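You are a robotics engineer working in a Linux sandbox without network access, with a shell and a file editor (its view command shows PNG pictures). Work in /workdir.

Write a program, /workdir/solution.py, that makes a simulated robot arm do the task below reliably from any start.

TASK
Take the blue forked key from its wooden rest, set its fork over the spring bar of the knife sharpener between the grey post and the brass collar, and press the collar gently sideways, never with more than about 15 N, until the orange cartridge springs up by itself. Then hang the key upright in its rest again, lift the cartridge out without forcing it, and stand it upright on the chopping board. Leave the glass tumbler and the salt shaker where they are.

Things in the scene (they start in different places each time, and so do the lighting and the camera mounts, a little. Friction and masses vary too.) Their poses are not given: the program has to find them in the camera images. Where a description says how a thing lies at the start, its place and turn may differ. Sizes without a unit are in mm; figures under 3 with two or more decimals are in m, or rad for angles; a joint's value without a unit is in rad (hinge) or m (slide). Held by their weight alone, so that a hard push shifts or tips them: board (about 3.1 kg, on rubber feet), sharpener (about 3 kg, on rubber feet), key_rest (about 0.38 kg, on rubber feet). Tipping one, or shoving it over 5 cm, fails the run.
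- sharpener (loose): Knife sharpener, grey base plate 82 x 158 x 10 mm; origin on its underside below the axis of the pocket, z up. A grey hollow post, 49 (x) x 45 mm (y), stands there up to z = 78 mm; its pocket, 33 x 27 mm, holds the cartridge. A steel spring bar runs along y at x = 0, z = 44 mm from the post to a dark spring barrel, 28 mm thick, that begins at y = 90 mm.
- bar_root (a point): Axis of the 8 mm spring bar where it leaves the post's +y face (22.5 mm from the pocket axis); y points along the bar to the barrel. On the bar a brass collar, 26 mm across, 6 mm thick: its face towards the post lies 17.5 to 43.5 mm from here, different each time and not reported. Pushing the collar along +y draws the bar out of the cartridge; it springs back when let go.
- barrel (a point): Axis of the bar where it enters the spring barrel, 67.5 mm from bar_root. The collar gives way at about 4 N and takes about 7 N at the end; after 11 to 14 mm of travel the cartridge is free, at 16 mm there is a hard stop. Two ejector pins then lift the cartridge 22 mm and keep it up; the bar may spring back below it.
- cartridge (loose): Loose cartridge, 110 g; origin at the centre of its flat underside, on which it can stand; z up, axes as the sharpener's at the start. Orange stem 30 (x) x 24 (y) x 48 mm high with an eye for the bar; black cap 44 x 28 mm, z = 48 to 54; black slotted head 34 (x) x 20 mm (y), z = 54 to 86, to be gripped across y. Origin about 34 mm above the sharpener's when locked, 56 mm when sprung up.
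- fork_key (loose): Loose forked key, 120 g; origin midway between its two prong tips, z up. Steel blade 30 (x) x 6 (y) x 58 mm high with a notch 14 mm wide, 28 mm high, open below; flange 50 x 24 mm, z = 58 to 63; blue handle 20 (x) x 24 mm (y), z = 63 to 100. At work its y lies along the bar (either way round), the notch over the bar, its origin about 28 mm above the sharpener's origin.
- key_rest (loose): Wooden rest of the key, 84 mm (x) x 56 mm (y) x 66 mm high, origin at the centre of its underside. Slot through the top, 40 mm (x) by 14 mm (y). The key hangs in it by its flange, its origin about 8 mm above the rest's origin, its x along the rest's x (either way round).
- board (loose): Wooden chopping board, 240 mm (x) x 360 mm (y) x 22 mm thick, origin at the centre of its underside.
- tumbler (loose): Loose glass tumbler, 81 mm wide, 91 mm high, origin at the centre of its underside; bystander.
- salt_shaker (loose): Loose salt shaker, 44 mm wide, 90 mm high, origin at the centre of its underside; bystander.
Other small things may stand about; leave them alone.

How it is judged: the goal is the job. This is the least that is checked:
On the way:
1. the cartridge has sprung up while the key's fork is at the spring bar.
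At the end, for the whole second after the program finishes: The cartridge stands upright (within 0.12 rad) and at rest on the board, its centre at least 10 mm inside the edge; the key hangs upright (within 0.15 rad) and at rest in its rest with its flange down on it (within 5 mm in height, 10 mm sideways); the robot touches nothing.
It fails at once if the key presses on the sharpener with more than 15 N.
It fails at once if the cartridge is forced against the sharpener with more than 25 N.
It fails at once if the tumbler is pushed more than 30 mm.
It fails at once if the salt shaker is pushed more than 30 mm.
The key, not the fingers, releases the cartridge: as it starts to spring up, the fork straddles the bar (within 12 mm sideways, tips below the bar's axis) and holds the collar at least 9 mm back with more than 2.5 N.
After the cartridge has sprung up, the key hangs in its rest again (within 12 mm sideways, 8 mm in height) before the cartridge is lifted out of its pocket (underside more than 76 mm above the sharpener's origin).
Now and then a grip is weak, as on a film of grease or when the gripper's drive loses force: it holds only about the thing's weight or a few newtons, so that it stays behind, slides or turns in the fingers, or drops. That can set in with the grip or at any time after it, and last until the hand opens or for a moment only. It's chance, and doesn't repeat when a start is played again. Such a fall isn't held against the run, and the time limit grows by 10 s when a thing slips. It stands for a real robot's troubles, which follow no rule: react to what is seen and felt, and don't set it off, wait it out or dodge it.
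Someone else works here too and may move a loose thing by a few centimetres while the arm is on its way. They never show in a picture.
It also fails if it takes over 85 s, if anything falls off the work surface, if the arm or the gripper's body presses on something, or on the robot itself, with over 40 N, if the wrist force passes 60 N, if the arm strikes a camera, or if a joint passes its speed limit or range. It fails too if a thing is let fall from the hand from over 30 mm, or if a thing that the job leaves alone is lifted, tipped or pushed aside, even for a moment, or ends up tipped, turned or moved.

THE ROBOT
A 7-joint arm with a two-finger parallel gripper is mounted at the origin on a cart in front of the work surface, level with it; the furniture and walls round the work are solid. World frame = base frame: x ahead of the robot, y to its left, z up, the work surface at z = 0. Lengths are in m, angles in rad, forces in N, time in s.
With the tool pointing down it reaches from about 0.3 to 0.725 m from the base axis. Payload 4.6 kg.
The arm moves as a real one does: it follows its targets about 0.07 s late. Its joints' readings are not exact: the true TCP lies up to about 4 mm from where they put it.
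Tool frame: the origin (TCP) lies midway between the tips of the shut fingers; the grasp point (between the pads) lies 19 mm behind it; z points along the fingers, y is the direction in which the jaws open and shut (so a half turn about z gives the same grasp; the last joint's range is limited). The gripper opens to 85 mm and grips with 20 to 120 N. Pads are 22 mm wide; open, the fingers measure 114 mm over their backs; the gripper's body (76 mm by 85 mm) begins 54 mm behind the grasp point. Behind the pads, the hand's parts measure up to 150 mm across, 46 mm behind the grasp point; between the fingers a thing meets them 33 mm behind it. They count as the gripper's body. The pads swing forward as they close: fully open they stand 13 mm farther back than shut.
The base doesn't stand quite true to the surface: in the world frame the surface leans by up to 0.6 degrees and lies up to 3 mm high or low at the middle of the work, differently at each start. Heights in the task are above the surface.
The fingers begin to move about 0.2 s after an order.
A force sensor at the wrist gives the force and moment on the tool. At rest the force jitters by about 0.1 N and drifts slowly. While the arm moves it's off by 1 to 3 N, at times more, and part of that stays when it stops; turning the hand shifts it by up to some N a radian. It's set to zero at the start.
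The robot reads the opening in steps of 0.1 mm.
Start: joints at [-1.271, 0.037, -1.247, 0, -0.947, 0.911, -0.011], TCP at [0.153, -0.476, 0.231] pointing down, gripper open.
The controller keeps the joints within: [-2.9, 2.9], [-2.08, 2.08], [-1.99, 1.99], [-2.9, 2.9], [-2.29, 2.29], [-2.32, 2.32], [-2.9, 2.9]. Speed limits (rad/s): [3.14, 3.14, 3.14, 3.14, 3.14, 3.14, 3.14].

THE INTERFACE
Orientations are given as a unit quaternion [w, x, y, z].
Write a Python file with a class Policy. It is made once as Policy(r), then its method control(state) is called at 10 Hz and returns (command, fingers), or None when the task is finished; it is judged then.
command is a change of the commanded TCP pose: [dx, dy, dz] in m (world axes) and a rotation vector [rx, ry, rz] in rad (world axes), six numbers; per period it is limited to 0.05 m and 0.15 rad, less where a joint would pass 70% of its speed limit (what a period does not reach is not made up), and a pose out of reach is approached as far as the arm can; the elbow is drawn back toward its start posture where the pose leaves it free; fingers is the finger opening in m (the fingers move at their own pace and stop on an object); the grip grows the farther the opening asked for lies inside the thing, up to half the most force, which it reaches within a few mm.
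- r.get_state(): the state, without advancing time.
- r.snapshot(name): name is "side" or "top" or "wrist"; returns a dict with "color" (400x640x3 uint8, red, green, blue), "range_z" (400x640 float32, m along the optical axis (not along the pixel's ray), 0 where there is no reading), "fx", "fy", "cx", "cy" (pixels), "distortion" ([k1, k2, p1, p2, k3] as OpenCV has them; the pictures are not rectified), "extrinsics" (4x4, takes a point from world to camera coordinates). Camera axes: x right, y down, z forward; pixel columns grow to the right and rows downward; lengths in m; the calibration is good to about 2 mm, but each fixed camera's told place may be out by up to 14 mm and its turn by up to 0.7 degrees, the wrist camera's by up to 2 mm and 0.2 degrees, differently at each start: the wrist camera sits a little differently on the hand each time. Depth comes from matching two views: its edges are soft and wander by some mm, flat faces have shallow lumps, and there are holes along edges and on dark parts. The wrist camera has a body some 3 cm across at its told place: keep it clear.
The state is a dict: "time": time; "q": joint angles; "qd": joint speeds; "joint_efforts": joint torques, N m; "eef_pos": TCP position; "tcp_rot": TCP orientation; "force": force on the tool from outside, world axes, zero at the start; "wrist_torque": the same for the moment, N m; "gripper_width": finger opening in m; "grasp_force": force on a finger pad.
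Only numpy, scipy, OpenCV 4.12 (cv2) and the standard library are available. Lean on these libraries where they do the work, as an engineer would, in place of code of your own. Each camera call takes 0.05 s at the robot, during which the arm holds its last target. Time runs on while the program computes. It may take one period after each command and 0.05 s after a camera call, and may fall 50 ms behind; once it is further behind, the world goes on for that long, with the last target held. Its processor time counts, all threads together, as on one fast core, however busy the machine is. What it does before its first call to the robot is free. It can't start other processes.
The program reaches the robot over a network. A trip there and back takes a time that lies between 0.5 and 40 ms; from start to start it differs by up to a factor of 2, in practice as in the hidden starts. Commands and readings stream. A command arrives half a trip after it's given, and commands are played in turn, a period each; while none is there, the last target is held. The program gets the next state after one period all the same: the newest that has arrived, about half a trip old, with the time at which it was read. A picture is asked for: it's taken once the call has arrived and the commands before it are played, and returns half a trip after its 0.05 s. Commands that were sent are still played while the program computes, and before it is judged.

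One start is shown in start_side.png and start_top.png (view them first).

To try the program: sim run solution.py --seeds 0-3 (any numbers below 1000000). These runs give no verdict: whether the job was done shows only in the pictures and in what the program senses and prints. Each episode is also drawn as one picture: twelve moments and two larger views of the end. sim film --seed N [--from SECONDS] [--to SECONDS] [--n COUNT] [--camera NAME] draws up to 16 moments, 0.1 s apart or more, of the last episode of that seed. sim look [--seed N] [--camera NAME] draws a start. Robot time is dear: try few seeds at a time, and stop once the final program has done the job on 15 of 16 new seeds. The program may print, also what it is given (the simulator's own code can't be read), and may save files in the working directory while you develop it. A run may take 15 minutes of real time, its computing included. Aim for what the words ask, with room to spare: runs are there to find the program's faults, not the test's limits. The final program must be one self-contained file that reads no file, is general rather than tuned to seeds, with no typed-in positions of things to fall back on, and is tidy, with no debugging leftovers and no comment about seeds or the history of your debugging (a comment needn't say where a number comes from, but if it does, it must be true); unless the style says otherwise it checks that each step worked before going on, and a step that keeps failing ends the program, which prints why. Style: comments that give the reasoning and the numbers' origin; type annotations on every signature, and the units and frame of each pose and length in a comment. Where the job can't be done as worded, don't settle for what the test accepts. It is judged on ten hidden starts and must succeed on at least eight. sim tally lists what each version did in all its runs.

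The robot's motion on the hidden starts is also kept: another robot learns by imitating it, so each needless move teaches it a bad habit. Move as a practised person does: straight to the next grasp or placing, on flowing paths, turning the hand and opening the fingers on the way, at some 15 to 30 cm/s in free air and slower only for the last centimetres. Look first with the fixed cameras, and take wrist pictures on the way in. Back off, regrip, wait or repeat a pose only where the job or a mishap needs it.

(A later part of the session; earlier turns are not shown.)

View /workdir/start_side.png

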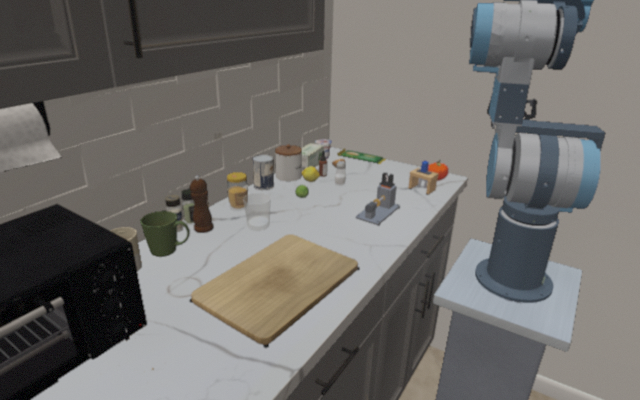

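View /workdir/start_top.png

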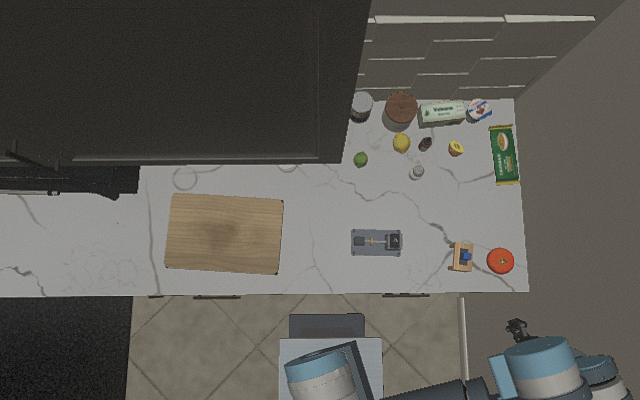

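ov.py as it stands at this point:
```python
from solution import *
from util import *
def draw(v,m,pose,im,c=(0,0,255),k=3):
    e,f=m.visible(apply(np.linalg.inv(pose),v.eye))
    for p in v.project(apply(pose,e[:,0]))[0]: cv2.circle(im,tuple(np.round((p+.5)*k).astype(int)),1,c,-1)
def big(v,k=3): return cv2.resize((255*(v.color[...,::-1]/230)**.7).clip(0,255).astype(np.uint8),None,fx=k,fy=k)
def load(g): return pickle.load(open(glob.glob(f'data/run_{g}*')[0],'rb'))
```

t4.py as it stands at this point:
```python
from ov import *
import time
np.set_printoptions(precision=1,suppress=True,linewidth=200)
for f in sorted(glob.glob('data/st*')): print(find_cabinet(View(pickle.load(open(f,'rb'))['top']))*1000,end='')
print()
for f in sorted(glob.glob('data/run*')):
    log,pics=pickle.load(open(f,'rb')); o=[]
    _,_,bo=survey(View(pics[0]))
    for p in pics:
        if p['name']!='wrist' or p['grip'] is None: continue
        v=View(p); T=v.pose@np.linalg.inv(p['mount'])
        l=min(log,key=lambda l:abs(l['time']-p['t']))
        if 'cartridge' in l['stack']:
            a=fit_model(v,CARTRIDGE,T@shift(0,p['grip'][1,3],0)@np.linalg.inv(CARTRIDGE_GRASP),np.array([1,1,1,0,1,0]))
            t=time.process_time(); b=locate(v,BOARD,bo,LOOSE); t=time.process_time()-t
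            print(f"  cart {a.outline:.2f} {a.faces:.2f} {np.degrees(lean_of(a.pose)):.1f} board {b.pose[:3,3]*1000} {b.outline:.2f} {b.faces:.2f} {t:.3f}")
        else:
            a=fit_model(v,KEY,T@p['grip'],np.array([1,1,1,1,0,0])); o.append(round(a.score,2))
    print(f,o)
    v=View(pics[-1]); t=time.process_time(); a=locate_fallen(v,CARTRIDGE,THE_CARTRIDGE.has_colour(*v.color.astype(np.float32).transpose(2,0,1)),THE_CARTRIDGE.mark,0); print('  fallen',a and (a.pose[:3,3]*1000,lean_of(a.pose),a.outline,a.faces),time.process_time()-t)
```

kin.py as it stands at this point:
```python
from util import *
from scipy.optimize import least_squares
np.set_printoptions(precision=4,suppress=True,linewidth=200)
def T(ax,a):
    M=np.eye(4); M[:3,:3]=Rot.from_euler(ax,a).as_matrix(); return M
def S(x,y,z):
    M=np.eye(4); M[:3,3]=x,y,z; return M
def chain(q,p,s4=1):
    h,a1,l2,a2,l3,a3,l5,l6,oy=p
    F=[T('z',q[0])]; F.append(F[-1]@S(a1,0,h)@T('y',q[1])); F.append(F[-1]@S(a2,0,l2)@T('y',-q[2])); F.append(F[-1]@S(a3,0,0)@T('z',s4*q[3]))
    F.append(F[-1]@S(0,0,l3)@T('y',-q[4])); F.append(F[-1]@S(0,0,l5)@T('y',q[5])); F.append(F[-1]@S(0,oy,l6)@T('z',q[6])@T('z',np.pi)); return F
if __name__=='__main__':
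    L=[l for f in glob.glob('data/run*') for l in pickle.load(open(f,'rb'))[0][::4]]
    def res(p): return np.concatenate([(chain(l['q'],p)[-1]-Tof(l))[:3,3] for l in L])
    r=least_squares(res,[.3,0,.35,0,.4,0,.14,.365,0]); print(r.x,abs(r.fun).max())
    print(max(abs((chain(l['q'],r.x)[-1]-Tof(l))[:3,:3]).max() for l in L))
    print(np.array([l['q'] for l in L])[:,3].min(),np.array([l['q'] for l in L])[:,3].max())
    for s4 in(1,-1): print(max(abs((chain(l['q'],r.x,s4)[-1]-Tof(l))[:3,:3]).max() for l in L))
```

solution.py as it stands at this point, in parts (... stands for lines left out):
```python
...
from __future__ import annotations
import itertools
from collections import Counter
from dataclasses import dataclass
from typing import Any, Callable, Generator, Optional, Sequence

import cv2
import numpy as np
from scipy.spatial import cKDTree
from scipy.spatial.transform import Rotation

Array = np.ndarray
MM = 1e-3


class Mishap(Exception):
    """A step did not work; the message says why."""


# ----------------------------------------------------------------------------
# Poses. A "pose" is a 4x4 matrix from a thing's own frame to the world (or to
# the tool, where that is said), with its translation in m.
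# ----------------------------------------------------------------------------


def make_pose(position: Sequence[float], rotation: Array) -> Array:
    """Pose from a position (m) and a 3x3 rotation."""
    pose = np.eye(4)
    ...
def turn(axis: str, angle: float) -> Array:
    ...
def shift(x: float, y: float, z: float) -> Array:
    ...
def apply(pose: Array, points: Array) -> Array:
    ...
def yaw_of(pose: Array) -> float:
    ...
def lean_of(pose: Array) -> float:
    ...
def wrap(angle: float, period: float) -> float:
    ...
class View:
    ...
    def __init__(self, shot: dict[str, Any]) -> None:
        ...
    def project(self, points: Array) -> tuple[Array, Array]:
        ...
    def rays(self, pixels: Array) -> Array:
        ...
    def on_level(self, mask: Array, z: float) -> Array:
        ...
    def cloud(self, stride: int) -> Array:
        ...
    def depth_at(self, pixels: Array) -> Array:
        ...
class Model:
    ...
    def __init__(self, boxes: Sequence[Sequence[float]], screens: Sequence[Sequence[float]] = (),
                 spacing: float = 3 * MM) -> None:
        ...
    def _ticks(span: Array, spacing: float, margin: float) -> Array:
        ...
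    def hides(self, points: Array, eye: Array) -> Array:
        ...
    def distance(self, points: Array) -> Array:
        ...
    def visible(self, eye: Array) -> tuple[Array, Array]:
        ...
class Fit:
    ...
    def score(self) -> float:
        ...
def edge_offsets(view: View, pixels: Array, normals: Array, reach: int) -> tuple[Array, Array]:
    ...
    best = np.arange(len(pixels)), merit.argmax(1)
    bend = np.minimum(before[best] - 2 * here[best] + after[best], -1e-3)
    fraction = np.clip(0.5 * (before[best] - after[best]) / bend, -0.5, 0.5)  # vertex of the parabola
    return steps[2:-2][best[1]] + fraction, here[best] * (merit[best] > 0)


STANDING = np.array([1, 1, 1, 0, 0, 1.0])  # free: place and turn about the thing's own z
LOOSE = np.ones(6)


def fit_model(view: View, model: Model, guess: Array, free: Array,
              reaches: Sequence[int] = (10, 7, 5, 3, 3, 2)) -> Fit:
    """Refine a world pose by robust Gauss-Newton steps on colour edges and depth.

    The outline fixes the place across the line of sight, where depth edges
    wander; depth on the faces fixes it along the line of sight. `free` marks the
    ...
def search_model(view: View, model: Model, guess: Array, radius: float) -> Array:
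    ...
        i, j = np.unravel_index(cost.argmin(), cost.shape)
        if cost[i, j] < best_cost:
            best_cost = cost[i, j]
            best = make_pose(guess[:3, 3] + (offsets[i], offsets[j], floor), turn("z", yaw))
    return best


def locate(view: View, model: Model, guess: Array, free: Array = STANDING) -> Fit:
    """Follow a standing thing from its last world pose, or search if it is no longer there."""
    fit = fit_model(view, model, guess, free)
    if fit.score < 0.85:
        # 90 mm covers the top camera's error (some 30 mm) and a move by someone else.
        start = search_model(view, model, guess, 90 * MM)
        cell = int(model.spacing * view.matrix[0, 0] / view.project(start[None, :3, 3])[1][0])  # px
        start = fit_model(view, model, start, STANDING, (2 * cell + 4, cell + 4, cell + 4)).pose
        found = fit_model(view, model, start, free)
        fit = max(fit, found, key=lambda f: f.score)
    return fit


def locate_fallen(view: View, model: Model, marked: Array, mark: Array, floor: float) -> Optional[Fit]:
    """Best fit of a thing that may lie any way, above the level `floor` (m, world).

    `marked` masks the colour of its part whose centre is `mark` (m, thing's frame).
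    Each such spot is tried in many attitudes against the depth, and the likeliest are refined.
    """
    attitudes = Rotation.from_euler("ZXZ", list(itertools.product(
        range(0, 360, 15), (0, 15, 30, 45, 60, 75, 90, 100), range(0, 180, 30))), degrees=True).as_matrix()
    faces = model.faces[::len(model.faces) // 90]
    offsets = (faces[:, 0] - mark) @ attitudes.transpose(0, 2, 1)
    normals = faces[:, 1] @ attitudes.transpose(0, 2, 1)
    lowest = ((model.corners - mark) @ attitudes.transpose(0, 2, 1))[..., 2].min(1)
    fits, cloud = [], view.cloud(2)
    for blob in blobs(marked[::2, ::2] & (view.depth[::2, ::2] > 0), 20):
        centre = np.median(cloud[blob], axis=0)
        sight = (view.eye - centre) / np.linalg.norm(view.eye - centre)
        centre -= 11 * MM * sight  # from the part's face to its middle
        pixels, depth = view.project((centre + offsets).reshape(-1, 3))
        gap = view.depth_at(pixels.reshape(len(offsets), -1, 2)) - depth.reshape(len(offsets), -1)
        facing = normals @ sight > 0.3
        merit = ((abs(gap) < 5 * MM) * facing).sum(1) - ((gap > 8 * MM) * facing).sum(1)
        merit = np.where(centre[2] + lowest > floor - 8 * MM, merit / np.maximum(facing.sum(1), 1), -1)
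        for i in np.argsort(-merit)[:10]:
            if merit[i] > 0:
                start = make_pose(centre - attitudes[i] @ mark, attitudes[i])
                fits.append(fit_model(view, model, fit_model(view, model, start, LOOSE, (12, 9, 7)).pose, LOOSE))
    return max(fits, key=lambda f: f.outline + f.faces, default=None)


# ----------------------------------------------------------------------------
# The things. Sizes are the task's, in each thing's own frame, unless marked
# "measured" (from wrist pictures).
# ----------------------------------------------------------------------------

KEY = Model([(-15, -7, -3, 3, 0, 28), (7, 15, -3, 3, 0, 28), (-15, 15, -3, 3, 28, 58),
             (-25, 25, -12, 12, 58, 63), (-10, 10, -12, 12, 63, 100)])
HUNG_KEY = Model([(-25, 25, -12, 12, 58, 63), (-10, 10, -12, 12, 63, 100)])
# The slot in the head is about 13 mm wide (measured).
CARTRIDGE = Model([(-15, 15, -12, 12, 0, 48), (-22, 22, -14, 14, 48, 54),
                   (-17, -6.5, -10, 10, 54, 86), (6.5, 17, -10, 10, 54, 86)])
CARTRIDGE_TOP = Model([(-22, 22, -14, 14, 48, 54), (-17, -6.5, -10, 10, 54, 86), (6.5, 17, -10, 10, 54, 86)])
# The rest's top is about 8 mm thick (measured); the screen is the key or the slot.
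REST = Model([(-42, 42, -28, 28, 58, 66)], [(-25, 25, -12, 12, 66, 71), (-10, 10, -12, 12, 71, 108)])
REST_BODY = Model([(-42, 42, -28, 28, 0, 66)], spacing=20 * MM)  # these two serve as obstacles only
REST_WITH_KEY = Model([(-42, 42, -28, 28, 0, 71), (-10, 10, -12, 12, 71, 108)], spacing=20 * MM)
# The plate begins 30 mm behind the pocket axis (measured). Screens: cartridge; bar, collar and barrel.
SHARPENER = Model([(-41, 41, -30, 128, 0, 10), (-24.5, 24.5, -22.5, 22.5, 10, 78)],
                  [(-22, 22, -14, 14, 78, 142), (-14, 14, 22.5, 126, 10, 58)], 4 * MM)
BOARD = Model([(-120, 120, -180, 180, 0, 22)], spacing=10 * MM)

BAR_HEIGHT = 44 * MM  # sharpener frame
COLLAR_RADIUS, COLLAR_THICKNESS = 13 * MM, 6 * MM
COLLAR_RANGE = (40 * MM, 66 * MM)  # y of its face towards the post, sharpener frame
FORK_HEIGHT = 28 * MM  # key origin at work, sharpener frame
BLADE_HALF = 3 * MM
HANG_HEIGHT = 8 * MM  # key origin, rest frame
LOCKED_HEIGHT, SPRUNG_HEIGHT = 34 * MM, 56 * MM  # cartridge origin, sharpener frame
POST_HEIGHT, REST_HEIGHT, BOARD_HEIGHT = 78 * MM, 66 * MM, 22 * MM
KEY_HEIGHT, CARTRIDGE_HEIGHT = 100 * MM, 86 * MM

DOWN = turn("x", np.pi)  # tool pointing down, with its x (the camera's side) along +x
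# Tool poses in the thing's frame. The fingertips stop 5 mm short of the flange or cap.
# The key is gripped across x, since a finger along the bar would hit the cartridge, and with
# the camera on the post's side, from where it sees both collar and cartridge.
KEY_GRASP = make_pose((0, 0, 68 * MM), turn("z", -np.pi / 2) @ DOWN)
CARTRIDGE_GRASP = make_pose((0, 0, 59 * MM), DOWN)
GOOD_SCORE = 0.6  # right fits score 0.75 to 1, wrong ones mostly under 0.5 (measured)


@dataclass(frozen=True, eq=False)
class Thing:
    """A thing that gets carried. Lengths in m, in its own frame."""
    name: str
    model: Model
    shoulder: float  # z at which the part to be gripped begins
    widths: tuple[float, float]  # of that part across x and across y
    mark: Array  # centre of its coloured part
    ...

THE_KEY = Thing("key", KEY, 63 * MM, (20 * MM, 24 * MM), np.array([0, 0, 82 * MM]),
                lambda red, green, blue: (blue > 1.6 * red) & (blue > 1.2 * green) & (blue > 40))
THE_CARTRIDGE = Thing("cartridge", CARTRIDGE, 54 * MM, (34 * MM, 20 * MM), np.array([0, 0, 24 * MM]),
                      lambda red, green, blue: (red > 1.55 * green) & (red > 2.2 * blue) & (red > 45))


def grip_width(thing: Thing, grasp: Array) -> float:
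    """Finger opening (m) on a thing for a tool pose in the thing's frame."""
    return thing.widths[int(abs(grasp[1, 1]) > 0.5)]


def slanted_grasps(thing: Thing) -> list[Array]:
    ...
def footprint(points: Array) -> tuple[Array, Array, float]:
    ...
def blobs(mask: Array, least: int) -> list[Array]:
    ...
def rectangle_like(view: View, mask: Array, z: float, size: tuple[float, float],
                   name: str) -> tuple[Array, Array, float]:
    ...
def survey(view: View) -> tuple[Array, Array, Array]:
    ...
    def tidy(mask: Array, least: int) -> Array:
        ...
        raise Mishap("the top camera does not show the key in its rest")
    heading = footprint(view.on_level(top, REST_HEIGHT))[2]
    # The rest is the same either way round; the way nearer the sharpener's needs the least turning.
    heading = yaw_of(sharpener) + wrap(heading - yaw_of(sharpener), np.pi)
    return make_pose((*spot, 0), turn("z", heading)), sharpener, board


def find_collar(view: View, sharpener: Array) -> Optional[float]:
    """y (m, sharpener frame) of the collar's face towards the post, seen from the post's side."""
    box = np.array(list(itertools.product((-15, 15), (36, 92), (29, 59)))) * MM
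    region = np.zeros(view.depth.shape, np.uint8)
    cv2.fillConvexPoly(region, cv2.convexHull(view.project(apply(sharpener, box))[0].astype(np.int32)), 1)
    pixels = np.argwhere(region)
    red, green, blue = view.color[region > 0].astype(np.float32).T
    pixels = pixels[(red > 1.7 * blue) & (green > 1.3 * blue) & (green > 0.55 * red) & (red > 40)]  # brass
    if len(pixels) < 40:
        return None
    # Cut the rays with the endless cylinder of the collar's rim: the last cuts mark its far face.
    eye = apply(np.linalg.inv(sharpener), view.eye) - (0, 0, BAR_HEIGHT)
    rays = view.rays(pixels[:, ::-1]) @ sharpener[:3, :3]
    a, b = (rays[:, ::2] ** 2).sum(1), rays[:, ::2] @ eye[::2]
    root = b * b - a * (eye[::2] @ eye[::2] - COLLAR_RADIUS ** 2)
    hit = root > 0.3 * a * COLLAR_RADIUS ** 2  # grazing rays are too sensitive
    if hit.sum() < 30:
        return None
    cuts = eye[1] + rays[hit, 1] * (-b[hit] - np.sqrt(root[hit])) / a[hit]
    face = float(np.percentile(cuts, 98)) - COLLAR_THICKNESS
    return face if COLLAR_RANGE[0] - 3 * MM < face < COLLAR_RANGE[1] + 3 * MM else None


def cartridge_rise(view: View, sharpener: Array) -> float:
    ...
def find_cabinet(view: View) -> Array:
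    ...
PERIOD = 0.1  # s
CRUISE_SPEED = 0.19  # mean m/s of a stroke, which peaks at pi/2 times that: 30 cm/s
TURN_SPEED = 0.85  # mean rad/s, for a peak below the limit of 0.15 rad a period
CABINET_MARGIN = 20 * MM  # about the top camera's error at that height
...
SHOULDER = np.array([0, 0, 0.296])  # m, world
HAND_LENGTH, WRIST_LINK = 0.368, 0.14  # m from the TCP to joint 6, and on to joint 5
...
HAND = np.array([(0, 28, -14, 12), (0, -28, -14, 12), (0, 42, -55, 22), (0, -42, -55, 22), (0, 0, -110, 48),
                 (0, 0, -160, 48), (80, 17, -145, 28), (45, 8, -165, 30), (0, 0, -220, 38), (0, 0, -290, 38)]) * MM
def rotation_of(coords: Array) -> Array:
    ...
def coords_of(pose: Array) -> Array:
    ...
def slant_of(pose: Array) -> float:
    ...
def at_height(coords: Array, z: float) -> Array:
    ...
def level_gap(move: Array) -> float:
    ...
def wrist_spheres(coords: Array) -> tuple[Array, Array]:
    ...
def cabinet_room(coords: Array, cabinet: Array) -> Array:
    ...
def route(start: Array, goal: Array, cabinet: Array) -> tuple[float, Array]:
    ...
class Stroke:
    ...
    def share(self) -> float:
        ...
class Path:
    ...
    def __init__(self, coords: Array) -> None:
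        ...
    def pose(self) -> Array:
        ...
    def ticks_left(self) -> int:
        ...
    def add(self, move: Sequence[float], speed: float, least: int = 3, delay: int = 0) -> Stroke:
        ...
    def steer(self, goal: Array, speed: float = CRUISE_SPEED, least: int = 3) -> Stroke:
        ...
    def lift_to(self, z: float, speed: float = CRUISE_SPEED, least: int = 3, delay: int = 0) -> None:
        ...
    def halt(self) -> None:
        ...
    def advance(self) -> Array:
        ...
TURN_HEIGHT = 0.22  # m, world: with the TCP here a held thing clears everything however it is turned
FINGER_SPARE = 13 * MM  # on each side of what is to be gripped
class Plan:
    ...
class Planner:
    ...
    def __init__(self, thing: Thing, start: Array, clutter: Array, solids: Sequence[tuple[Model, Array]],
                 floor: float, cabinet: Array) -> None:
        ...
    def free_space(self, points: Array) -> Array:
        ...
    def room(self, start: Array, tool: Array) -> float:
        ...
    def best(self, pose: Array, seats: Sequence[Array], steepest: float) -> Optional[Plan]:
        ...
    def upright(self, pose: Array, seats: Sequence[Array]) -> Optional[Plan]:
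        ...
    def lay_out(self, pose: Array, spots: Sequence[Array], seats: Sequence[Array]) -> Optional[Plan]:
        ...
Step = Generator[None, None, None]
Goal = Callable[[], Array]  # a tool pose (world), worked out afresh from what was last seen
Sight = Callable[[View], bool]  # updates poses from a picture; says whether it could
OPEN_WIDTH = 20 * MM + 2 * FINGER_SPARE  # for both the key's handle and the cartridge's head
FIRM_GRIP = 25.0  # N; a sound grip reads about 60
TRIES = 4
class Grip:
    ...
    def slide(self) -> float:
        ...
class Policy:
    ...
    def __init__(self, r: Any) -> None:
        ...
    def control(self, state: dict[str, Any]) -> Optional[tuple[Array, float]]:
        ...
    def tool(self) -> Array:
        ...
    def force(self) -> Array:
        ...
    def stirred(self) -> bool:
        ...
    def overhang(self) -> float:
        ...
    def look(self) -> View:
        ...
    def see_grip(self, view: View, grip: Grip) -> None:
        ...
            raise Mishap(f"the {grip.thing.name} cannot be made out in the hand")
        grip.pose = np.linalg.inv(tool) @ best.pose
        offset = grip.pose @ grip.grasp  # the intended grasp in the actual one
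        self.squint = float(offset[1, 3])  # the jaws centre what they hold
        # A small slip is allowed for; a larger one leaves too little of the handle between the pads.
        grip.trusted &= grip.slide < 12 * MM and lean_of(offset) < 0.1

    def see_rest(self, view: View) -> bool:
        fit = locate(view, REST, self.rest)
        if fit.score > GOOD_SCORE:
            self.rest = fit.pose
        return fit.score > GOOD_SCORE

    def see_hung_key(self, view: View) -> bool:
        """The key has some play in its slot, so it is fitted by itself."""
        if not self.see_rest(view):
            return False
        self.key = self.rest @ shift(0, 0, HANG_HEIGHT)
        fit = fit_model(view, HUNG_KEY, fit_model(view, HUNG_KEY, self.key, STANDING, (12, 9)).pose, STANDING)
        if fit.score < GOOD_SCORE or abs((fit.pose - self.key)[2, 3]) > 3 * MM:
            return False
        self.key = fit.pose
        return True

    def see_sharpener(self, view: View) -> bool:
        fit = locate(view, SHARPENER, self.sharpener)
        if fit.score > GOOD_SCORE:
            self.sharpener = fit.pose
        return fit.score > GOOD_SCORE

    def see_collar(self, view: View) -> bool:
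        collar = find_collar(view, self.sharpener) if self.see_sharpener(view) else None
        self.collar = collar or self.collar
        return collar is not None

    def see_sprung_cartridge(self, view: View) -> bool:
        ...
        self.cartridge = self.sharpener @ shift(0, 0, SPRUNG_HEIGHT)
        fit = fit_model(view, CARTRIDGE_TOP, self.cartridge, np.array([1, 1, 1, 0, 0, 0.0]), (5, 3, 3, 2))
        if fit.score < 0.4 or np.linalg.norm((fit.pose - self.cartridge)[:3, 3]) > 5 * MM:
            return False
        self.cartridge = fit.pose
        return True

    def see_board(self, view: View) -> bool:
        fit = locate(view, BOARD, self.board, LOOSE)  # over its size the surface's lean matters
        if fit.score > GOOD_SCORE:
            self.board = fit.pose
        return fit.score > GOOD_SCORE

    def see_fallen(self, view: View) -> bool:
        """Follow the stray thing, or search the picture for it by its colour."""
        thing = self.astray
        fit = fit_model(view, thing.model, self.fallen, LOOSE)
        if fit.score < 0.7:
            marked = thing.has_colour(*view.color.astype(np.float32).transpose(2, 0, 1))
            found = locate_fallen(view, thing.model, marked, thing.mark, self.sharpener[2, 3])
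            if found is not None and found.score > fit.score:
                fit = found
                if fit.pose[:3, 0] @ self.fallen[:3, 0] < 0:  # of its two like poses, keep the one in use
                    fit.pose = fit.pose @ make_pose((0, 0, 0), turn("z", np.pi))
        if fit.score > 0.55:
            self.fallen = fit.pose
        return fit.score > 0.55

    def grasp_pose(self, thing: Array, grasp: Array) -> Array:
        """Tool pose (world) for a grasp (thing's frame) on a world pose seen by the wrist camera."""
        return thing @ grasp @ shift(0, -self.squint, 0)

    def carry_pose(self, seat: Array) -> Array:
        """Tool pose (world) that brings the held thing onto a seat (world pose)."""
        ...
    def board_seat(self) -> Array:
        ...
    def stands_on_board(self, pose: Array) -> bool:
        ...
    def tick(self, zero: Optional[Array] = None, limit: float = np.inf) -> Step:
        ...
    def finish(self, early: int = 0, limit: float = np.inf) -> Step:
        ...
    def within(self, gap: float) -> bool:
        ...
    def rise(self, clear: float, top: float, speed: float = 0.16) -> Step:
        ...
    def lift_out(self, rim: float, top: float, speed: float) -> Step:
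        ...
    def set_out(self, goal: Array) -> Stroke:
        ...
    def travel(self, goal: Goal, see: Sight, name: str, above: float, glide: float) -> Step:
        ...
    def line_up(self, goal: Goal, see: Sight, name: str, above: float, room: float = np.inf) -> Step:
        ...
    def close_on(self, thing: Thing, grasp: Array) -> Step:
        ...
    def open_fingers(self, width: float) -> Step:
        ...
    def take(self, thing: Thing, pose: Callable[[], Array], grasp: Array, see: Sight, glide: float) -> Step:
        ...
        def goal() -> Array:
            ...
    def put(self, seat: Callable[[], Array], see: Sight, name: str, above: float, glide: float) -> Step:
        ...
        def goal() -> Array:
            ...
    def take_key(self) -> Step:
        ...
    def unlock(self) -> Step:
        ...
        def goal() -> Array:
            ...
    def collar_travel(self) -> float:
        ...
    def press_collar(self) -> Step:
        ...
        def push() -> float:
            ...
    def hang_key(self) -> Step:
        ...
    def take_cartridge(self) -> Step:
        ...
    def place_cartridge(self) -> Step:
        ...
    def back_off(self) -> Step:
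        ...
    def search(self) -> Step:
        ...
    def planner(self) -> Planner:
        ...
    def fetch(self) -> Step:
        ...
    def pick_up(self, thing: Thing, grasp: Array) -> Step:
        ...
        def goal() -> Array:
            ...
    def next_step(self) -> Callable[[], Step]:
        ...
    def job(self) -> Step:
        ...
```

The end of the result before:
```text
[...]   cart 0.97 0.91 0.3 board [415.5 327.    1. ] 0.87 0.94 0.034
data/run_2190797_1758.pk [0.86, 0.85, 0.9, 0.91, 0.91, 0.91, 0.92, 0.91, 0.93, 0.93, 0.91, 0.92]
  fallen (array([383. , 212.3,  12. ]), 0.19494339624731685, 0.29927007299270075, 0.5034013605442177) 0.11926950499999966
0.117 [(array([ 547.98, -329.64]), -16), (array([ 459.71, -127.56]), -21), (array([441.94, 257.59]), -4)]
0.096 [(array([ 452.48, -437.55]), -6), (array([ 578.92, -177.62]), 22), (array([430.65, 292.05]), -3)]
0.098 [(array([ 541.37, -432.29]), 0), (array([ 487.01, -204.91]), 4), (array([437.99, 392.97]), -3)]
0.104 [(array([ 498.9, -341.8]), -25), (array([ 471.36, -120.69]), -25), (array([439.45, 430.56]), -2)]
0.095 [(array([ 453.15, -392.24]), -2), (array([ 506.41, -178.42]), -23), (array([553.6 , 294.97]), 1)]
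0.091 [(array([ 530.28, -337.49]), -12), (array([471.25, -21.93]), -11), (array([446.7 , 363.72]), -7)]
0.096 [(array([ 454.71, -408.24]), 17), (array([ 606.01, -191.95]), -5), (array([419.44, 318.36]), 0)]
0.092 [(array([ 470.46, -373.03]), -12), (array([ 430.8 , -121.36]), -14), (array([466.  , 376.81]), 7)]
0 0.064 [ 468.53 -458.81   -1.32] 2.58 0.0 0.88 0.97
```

```bash
cd /workdir; python3 -c "
from ov import *
o=[]
for g,i in ((2190341,-5),(2190459,-5)):
  log,pics=load(g); _,_,bo=survey(View(pics[0]))
  v=View(pics[i]); b=locate(v,BOARD,bo,LOOSE); im=big(v,2); draw(v,BOARD,b.pose,im,k=2); o.append(im)
cv2.imwrite('m.png',cv2.dilate(np.vstack(o),np.ones((1,1))))
"
```

View /workdir/m.png

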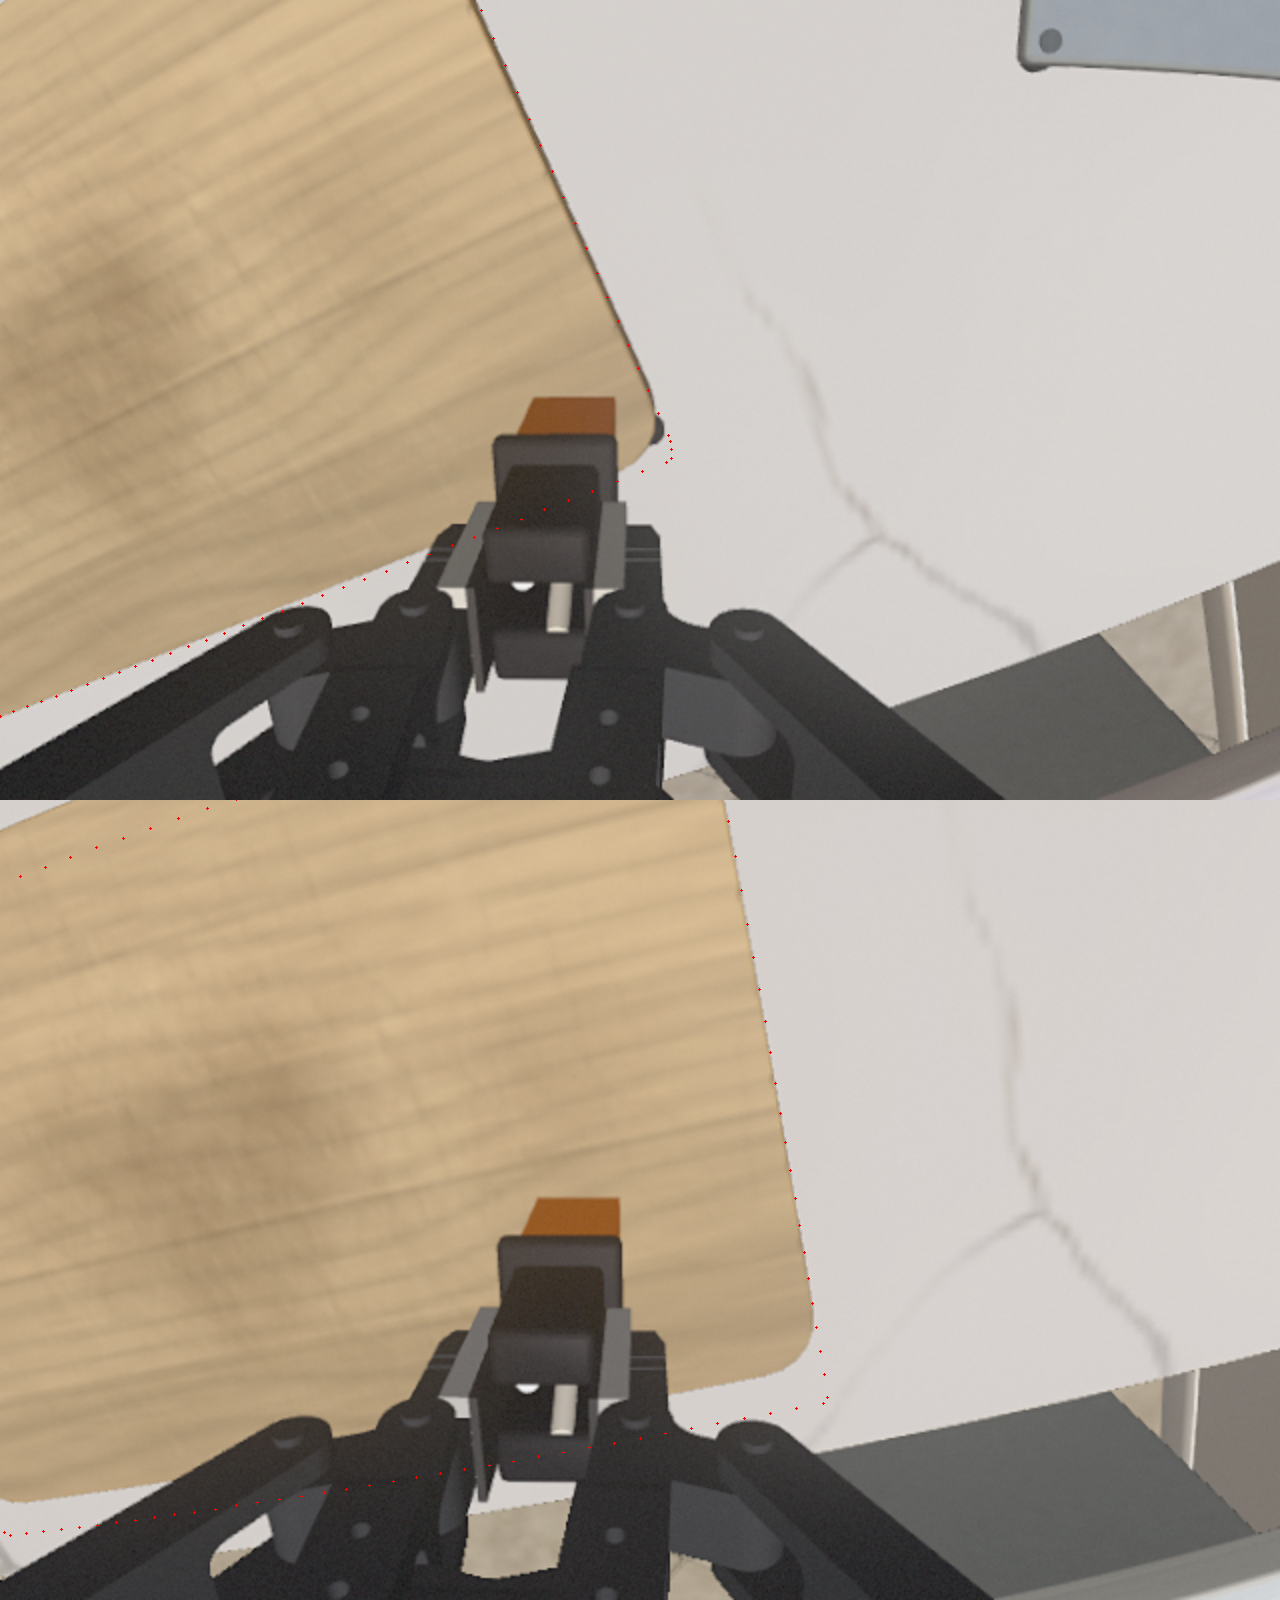

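```bash
cd /workdir; cat > ed.py <<'E'
class Ed:
    def __init__(s,f='/workdir/solution.py'): s.f=f; s.s=open(f).read()
    def rep(s,a,b):
        assert s.s.count(a)==1,(s.s.count(a),a); s.s=s.s.replace(a,b)
    def between(s,a,b,new):
        assert s.s.count(a)==1,(s.s.count(a),a)
        i=s.s.index(a); j=s.s.index(b,i); s.s=s.s[:i]+new+s.s[j:]
    def save(s): open(s.f,'w').write(s.s)
E
python3 - <<'E'
from ed import Ed
e=Ed()
e.rep("from scipy.spatial import cKDTree","from scipy.optimize import least_squares\nfrom scipy.spatial import cKDTree")
e.between("def locate(view","def locate_fallen",'''def locate(view: View, model: Model, guess: Array) -> Optional[Array]:
    """World pose of a standing thing: followed from a guess, or searched for if it is not there."""
    fit = fit_model(view, model, guess, STANDING)
    if fit.score < 0.85:
        # 90 mm covers the top camera's error (some 30 mm) and a move by someone else.
        start = fit_model(view, model, search_model(view, model, guess, 90 * MM), STANDING, (14, 10)).pose
        fit = max(fit, fit_model(view, model, start, STANDING), key=lambda f: f.score)
    return fit.pose if fit.score > GOOD_SCORE else None


''')
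e.rep("GOOD_SCORE = 0.6  # right fits score 0.75 to 1, wrong ones mostly under 0.5 (measured)\n","")
e.rep("LOOSE = np.ones(6)\n","LOOSE = np.ones(6)\nGOOD_SCORE = 0.6  # right fits score about 0.75 to 1, wrong ones under 0.5\n")
e.between("def locate_fallen(","# -----------------------------------------",'''def locate_fallen(view: View, model: Model, marked: Array, mark: Array, floor: float) -> list[Fit]:
    """Trial fits of a thing that may lie any way, just above the level `floor` (m, world).

    `marked` masks the colour of its part whose centre is `mark` (m, thing's frame).
    Each such spot is tried in many attitudes against the depth, and the likeliest are refined.
    """
    attitudes = Rotation.from_euler("ZXZ", list(itertools.product(
        range(0, 360, 15), (0, 15, 30, 45, 60, 75, 90, 100), range(0, 180, 30))), degrees=True).as_matrix()
    faces = model.faces[::len(model.faces) // 90]
    offsets = (faces[:, 0] - mark) @ attitudes.transpose(0, 2, 1)
    normals = faces[:, 1] @ attitudes.transpose(0, 2, 1)
    lowest = ((model.corners - mark) @ attitudes.transpose(0, 2, 1))[..., 2].min(1)
    cloud, starts = view.cloud(2), []
    height = cloud[..., 2] - floor
    low = marked[::2, ::2] & (height > 5 * MM) & (height < 0.15)
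    for blob in blobs(cv2.morphologyEx(low.astype(np.uint8), cv2.MORPH_CLOSE, np.ones((3, 3))), 30):
        centre = np.nanmedian(cloud[blob], axis=0)
        sight = (view.eye - centre) / np.linalg.norm(view.eye - centre)
        centre -= 11 * MM * sight  # from the part's face to its middle
        pixels, depth = view.project((centre + offsets).reshape(-1, 3))
        gap = view.depth_at(pixels.reshape(len(offsets), -1, 2)) - depth.reshape(len(offsets), -1)
        facing = normals @ sight > 0.3
        # Seeing past a face speaks against an attitude; a hidden face says nothing.
        merit = ((abs(gap) < 5 * MM) * facing).sum(1) - ((gap > 8 * MM) * facing).sum(1)
        merit = np.where(centre[2] + lowest > floor - 8 * MM, merit / np.maximum(facing.sum(1), 1), -1)
        best = np.argsort(-merit)[:12]
        starts += [(merit[i], make_pose(centre - attitudes[i] @ mark, attitudes[i])) for i in best]
    return [fit_model(view, model, fit_model(view, model, start, LOOSE, (12, 9, 7)).pose, LOOSE)
            for _, start in sorted(starts, key=lambda s: -s[0])[:20]]


''')
e.between("    mark: Array  # centre","def grip_width",'''    marks: tuple[tuple[float, Colour], ...]  # z of the middle of each coloured part, and its colour


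THE_KEY = Thing("key", KEY, 63 * MM, (20 * MM, 24 * MM),
                ((82 * MM, lambda red, green, blue: (blue > 1.6 * red) & (blue > 1.2 * green) & (blue > 40)),))
THE_CARTRIDGE = Thing("cartridge", CARTRIDGE, 54 * MM, (34 * MM, 20 * MM),
                      ((24 * MM, lambda red, green, blue: (red > 1.55 * green) & (red > 2.2 * blue) & (red > 45)),
                       (66 * MM, lambda red, green, blue: red + green + blue < 170)))


''')
e.rep('''@dataclass(frozen=True, eq=False)''','''Colour = Callable[[Array, Array, Array], Array]  # a mask from red, green and blue (0 to 255)


@dataclass(frozen=True, eq=False)''')
e.rep('''def find_collar(''','''def find_board(view: View, guess: Array) -> Optional[Array]:
    """World pose of the board, of which a wrist picture may show only a corner.

    Pixels at the level of its top must fall inside its rectangle, and those that see past it outside.
    """
    points = view.cloud(5).reshape(-1, 3)
    level = guess[2, 3] + BOARD_HEIGHT
    points = points[points[:, 2] < level + 10 * MM]
    height = points[:, 2] - level
    cuts = view.eye + (points - view.eye) * ((level - view.eye[2]) / (points[:, 2:] - view.eye[2]))
    near = BOARD.distance(apply(np.linalg.inv(guess), cuts)) < 70 * MM
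    on, off = near & (abs(height) < 6 * MM), near & (height < -10 * MM)
    if on.sum() < 300:
        return None
    places, side = np.r_[cuts[on], cuts[off]][:, :2], np.r_[np.ones(on.sum()), -np.ones(off.sum())]
    start = np.r_[guess[:2, 3], yaw_of(guess)]

    def misfit(flat: Array) -> Array:
        """How far (m) each pixel is on the wrong side for a centre and yaw, and a faint pull to the guess."""
        outside = (abs((places - flat[:2]) @ turn("z", flat[2])[:2, :2]) - BOARD.boxes[0, :2, 1]).max(1)
        return np.r_[np.maximum(side * outside, 0), 0.1 * (flat - start)]

    flat = least_squares(misfit, start, loss="soft_l1", f_scale=MM, x_scale=(1, 1, 5), xtol=1e-4, max_nfev=25).x
    wrong = misfit(flat)[:-3] > 5 * MM
    if wrong.sum() > 0.1 * on.sum():
        return None
    # Over its size the surface's lean matters, so the top is fitted as a plane.
    top = points[on][~wrong[:on.sum()]]
    slope_x, slope_y, z = np.linalg.lstsq(np.c_[top[:, :2] - flat[:2], np.ones(len(top))], top[:, 2], rcond=None)[0]
    lean = Rotation.from_rotvec((slope_y, -slope_x, 0)).as_matrix()
    return make_pose((*flat[:2], z - BOARD_HEIGHT), lean @ turn("z", flat[2]))


def find_collar(''')
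e.between("    def see_rest(","    def see_hung_key",'''    def see_rest(self, view: View) -> bool:
        pose = locate(view, REST, self.rest)
        self.rest = self.rest if pose is None else pose
        return pose is not None

''')
e.between("    def see_sharpener(","    def see_collar",'''    def see_sharpener(self, view: View) -> bool:
        pose = locate(view, SHARPENER, self.sharpener)
        self.sharpener = self.sharpener if pose is None else pose
        return pose is not None

''')
e.between("    def see_board(","    def grasp_pose",'''    def see_board(self, view: View) -> bool:
        pose = find_board(view, self.board)
        self.board = self.board if pose is None else pose
        return pose is not None

    def see_fallen(self, view: View) -> bool:
        """Follow the stray thing, or search the picture for it by its colours."""
        model, channels = self.astray.model, view.color.astype(np.float32).transpose(2, 0, 1)
        fit = fit_model(view, model, self.fallen, LOOSE)
        for z, colour in self.astray.marks:
            if fit.score < 0.75:
                trials = locate_fallen(view, model, colour(*channels), np.array([0, 0, z]), self.sharpener[2, 3])
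                fit = max([fit, *trials], key=lambda f: f.outline + f.faces)
        if fit.score < GOOD_SCORE:
            return False
        # Of its two like poses, keep the one that a grasp may already be planned for.
        twin = fit.pose[:3, 0] @ self.fallen[:3, 0] < 0
        self.fallen = fit.pose @ make_pose((0, 0, 0), turn("z", np.pi * twin))
        return True

''')
e.rep("spacing=10 * MM)","spacing=40 * MM)")
e.save()
E
cat > t4.py <<'E'
from ov import *
import time
np.set_printoptions(precision=1,suppress=True,linewidth=200)
for f in sorted(glob.glob('data/run*')):
    log,pics=pickle.load(open(f,'rb')); o=[]
    _,_,bo=survey(View(pics[0])); print(f,bo[:3,3]*1000)
    for p in pics:
        if p['name']!='wrist' or p['grip'] is None: continue
        v=View(p)
        l=min(log,key=lambda l:abs(l['time']-p['t']))
        if 'cartridge' in l['stack']:
          for d in ((0,0,0),(.04,.03,0),(-.04,-.03,0)):
            t=time.process_time(); b=find_board(v,shift(*d)@bo); t=time.process_time()-t
            print("  ",None if b is None else (b[:3,3]*1000,round(np.degrees(yaw_of(b)),1),b[:2,2]*57),f"{t:.3f}",end='')
          print()
    v=View(pics[-1])
    for z,c in THE_CARTRIDGE.marks:
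        t=time.process_time(); a=locate_fallen(v,CARTRIDGE,c(*v.color.astype(np.float32).transpose(2,0,1)),np.array([0,0,z]),0); a=max(a,key=lambda f:f.outline+f.faces,default=None); print('  fallen',a and (a.pose[:3,3]*1000,lean_of(a.pose),a.outline,a.faces),time.process_time()-t)
E
OMP_NUM_THREADS=1 python3 t4.py | sed 's/array//g; s/np.float64//g'
```

```text
data/run_2185869_1391.pk [430.7 292.    0. ]
   (([437.8, 279.7,  -3.4]), (-3.2), ([0.7, 0.4])) 0.021   (([438. , 279.9,  -3.4]), (-3.4), ([0.7, 0.4])) 0.019   (([437.8, 279.7,  -3.4]), (-3.2), ([0.7, 0.4])) 0.025
   (([438.1, 280.4,  -3.1]), (-2.8), ([0.7, 0.3])) 0.021   (([438.1, 280.4,  -3.1]), (-2.8), ([0.7, 0.3])) 0.023   (([438.1, 280.4,  -3.1]), (-2.8), ([0.7, 0.3])) 0.030
   (([438.9, 279.8,  -3.2]), (-1.5), ([0.7, 0.3])) 0.023   (([438.9, 279.8,  -3.2]), (-1.5), ([0.7, 0.3])) 0.020   (([438.9, 279.8,  -3.2]), (-1.5), ([0.7, 0.3])) 0.042
  fallen (([386.6, 179.4,   5.7]), 0.19856566607274792, 0.2962962962962963, 0.6048387096774194) 0.14416170300000009
  fallen (([372. , 169.2,  19.1]), 0.09591527595570107, 0.6, 0.5909090909090909) 0.2445582609999999
data/run_2190341_1757.pk [553.6 295.    0. ]
   (([560.4, 292.4,  -2.8]), (2.1), ([0.5, 0.3])) 0.012   (([560.4, 292.4,  -2.8]), (2.1), ([0.5, 0.3])) 0.015   (([560.4, 292.3,  -2.8]), (2.1), ([0.5, 0.3])) 0.013
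   (([560.7, 294.3,  -2.8]), (2.5), ([0.5, 0.3])) 0.015   (([560.8, 294.2,  -2.8]), (2.7), ([0.5, 0.3])) 0.017   (([560.7, 294.1,  -2.8]), (2.6), ([0.5, 0.3])) 0.022
  fallen (([495.4, 142.6,  10.7]), 0.1677371421511235, 0.3937007874015748, 0.41237113402061853) 0.1183096560000001
  fallen (([487.9, 149.7,  20.8]), 0.03434037741273495, 0.4228187919463087, 0.515625) 0.2140158110000001
data/run_2190459_1760.pk [499.1 357.6   0. ]
   (([457.8, 319.2,  -2.2]), (0.9), ([0.2, 0.2])) 0.018   (([456.3, 319.1,  -2.2]), (1.3), ([0.2, 0.2])) 0.014   (([457.8, 319.2,  -2.2]), (0.9), ([0.2, 0.2])) 0.019
   (([458.8, 321. ,  -1.9]), (0.7), ([0.3, 0.2])) 0.020   (([456.9, 320.7,  -2. ]), (0.1), ([0.3, 0.2])) 0.020   (([458.7, 320.9,  -1.9]), (0.7), ([0.3, 0.2])) 0.017
  fallen (([429. , 201.7,   5.4]), 0.6522756839802094, 0.21818181818181817, 0.5925925925925926) 0.11995530100000007
  fallen (([398. , 192.8,  19.5]), 0.27108954394345713, 0.4573643410852713, 0.3333333333333333) 0.23810553800000012
data/run_2190461_1759.pk [444.  246.5   0. ]
   (([429.2, 244.4,  -2.7]), (4.3), ([0.4, 0.5])) 0.014   (([429.2, 244.4,  -2.7]), (4.3), ([0.4, 0.5])) 0.013   (([429.2, 244.4,  -2.7]), (4.3), ([0.4, 0.5])) 0.021
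   (([408.9, 235. ,  -2.5]), (4.0), ([0.3, 0.5])) 0.021   (([403.9, 234.5,  -2.4]), (4.8), ([0.3, 0.5])) 0.025   (([407.7, 234.5,  -2.4]), (4.4), ([0.3, 0.5])) 0.021
   (([410. , 235.6,  -2.6]), (2.9), ([0.2, 0.5])) 0.023   (([405.2, 234.7,  -2.5]), (4.3), ([0.2, 0.5])) 0.024   (([409.9, 235.4,  -2.6]), (3.0), ([0.2, 0.5])) 0.017
   (([409.3, 235.4,  -2.6]), (3.3), ([0.2, 0.5])) 0.017   (([404.7, 234.9,  -2.5]), (4.5), ([0.2, 0.5])) 0.028   (([408.7, 235.1,  -2.5]), (3.5), ([0.2, 0.5])) 0.023
   (([409. , 230.5,  -1.9]), (3.9), ([0.2, 0.5])) 0.019   (([406.5, 230.1,  -1.9]), (4.4), ([0.2, 0.5])) 0.016   (([409. , 230.5,  -1.9]), (3.9), ([0.2, 0.5])) 0.015
   (([412.3, 235.7,  -2.5]), (3.8), ([0.4, 0.6])) 0.018   (([415.5, 235.5,  -2.5]), (3.8), ([0.4, 0.6])) 0.017   (([412.3, 235.6,  -2.5]), (3.7), ([0.4, 0.6])) 0.020
  fallen (([379.1, 120. ,  13.2]), 0.1481236038470959, 0.49107142857142855, 0.48148148148148145) 0.11242315299999994
  fallen (([366.2, 125.1,  21.4]), 0.1405232203776218, 0.5490196078431373, 0.5681818181818182) 0.21690213800000002
data/run_2190797_1758.pk [419.4 318.4   0. ]
   (([419.1, 326.5,   0.9]), (-0.1), ([0.4, 0.1])) 0.015   (([419.2, 326.5,   0.9]), (-0.1), ([0.4, 0.1])) 0.019   (([419.1, 326.4,   0.9]), (-0.1), ([0.4, 0.1])) 0.025
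   (([420.6, 327.3,   1. ]), (-0.0), ([0.5, 0.1])) 0.020   (([420.7, 327.4,   1. ]), (0.0), ([0.5, 0.1])) 0.014   (([420.6, 327.3,   1. ]), (0.0), ([0.5, 0.1])) 0.021
  fallen (([383. , 212.3,  12. ]), 0.19494339624731685, 0.29927007299270075, 0.5034013605442177) 0.11905766500000015
  fallen (([359.9, 216.2,  20.7]), 0.21358526630254385, 0.8363636363636363, 0.125) 0.18636060399999987
```

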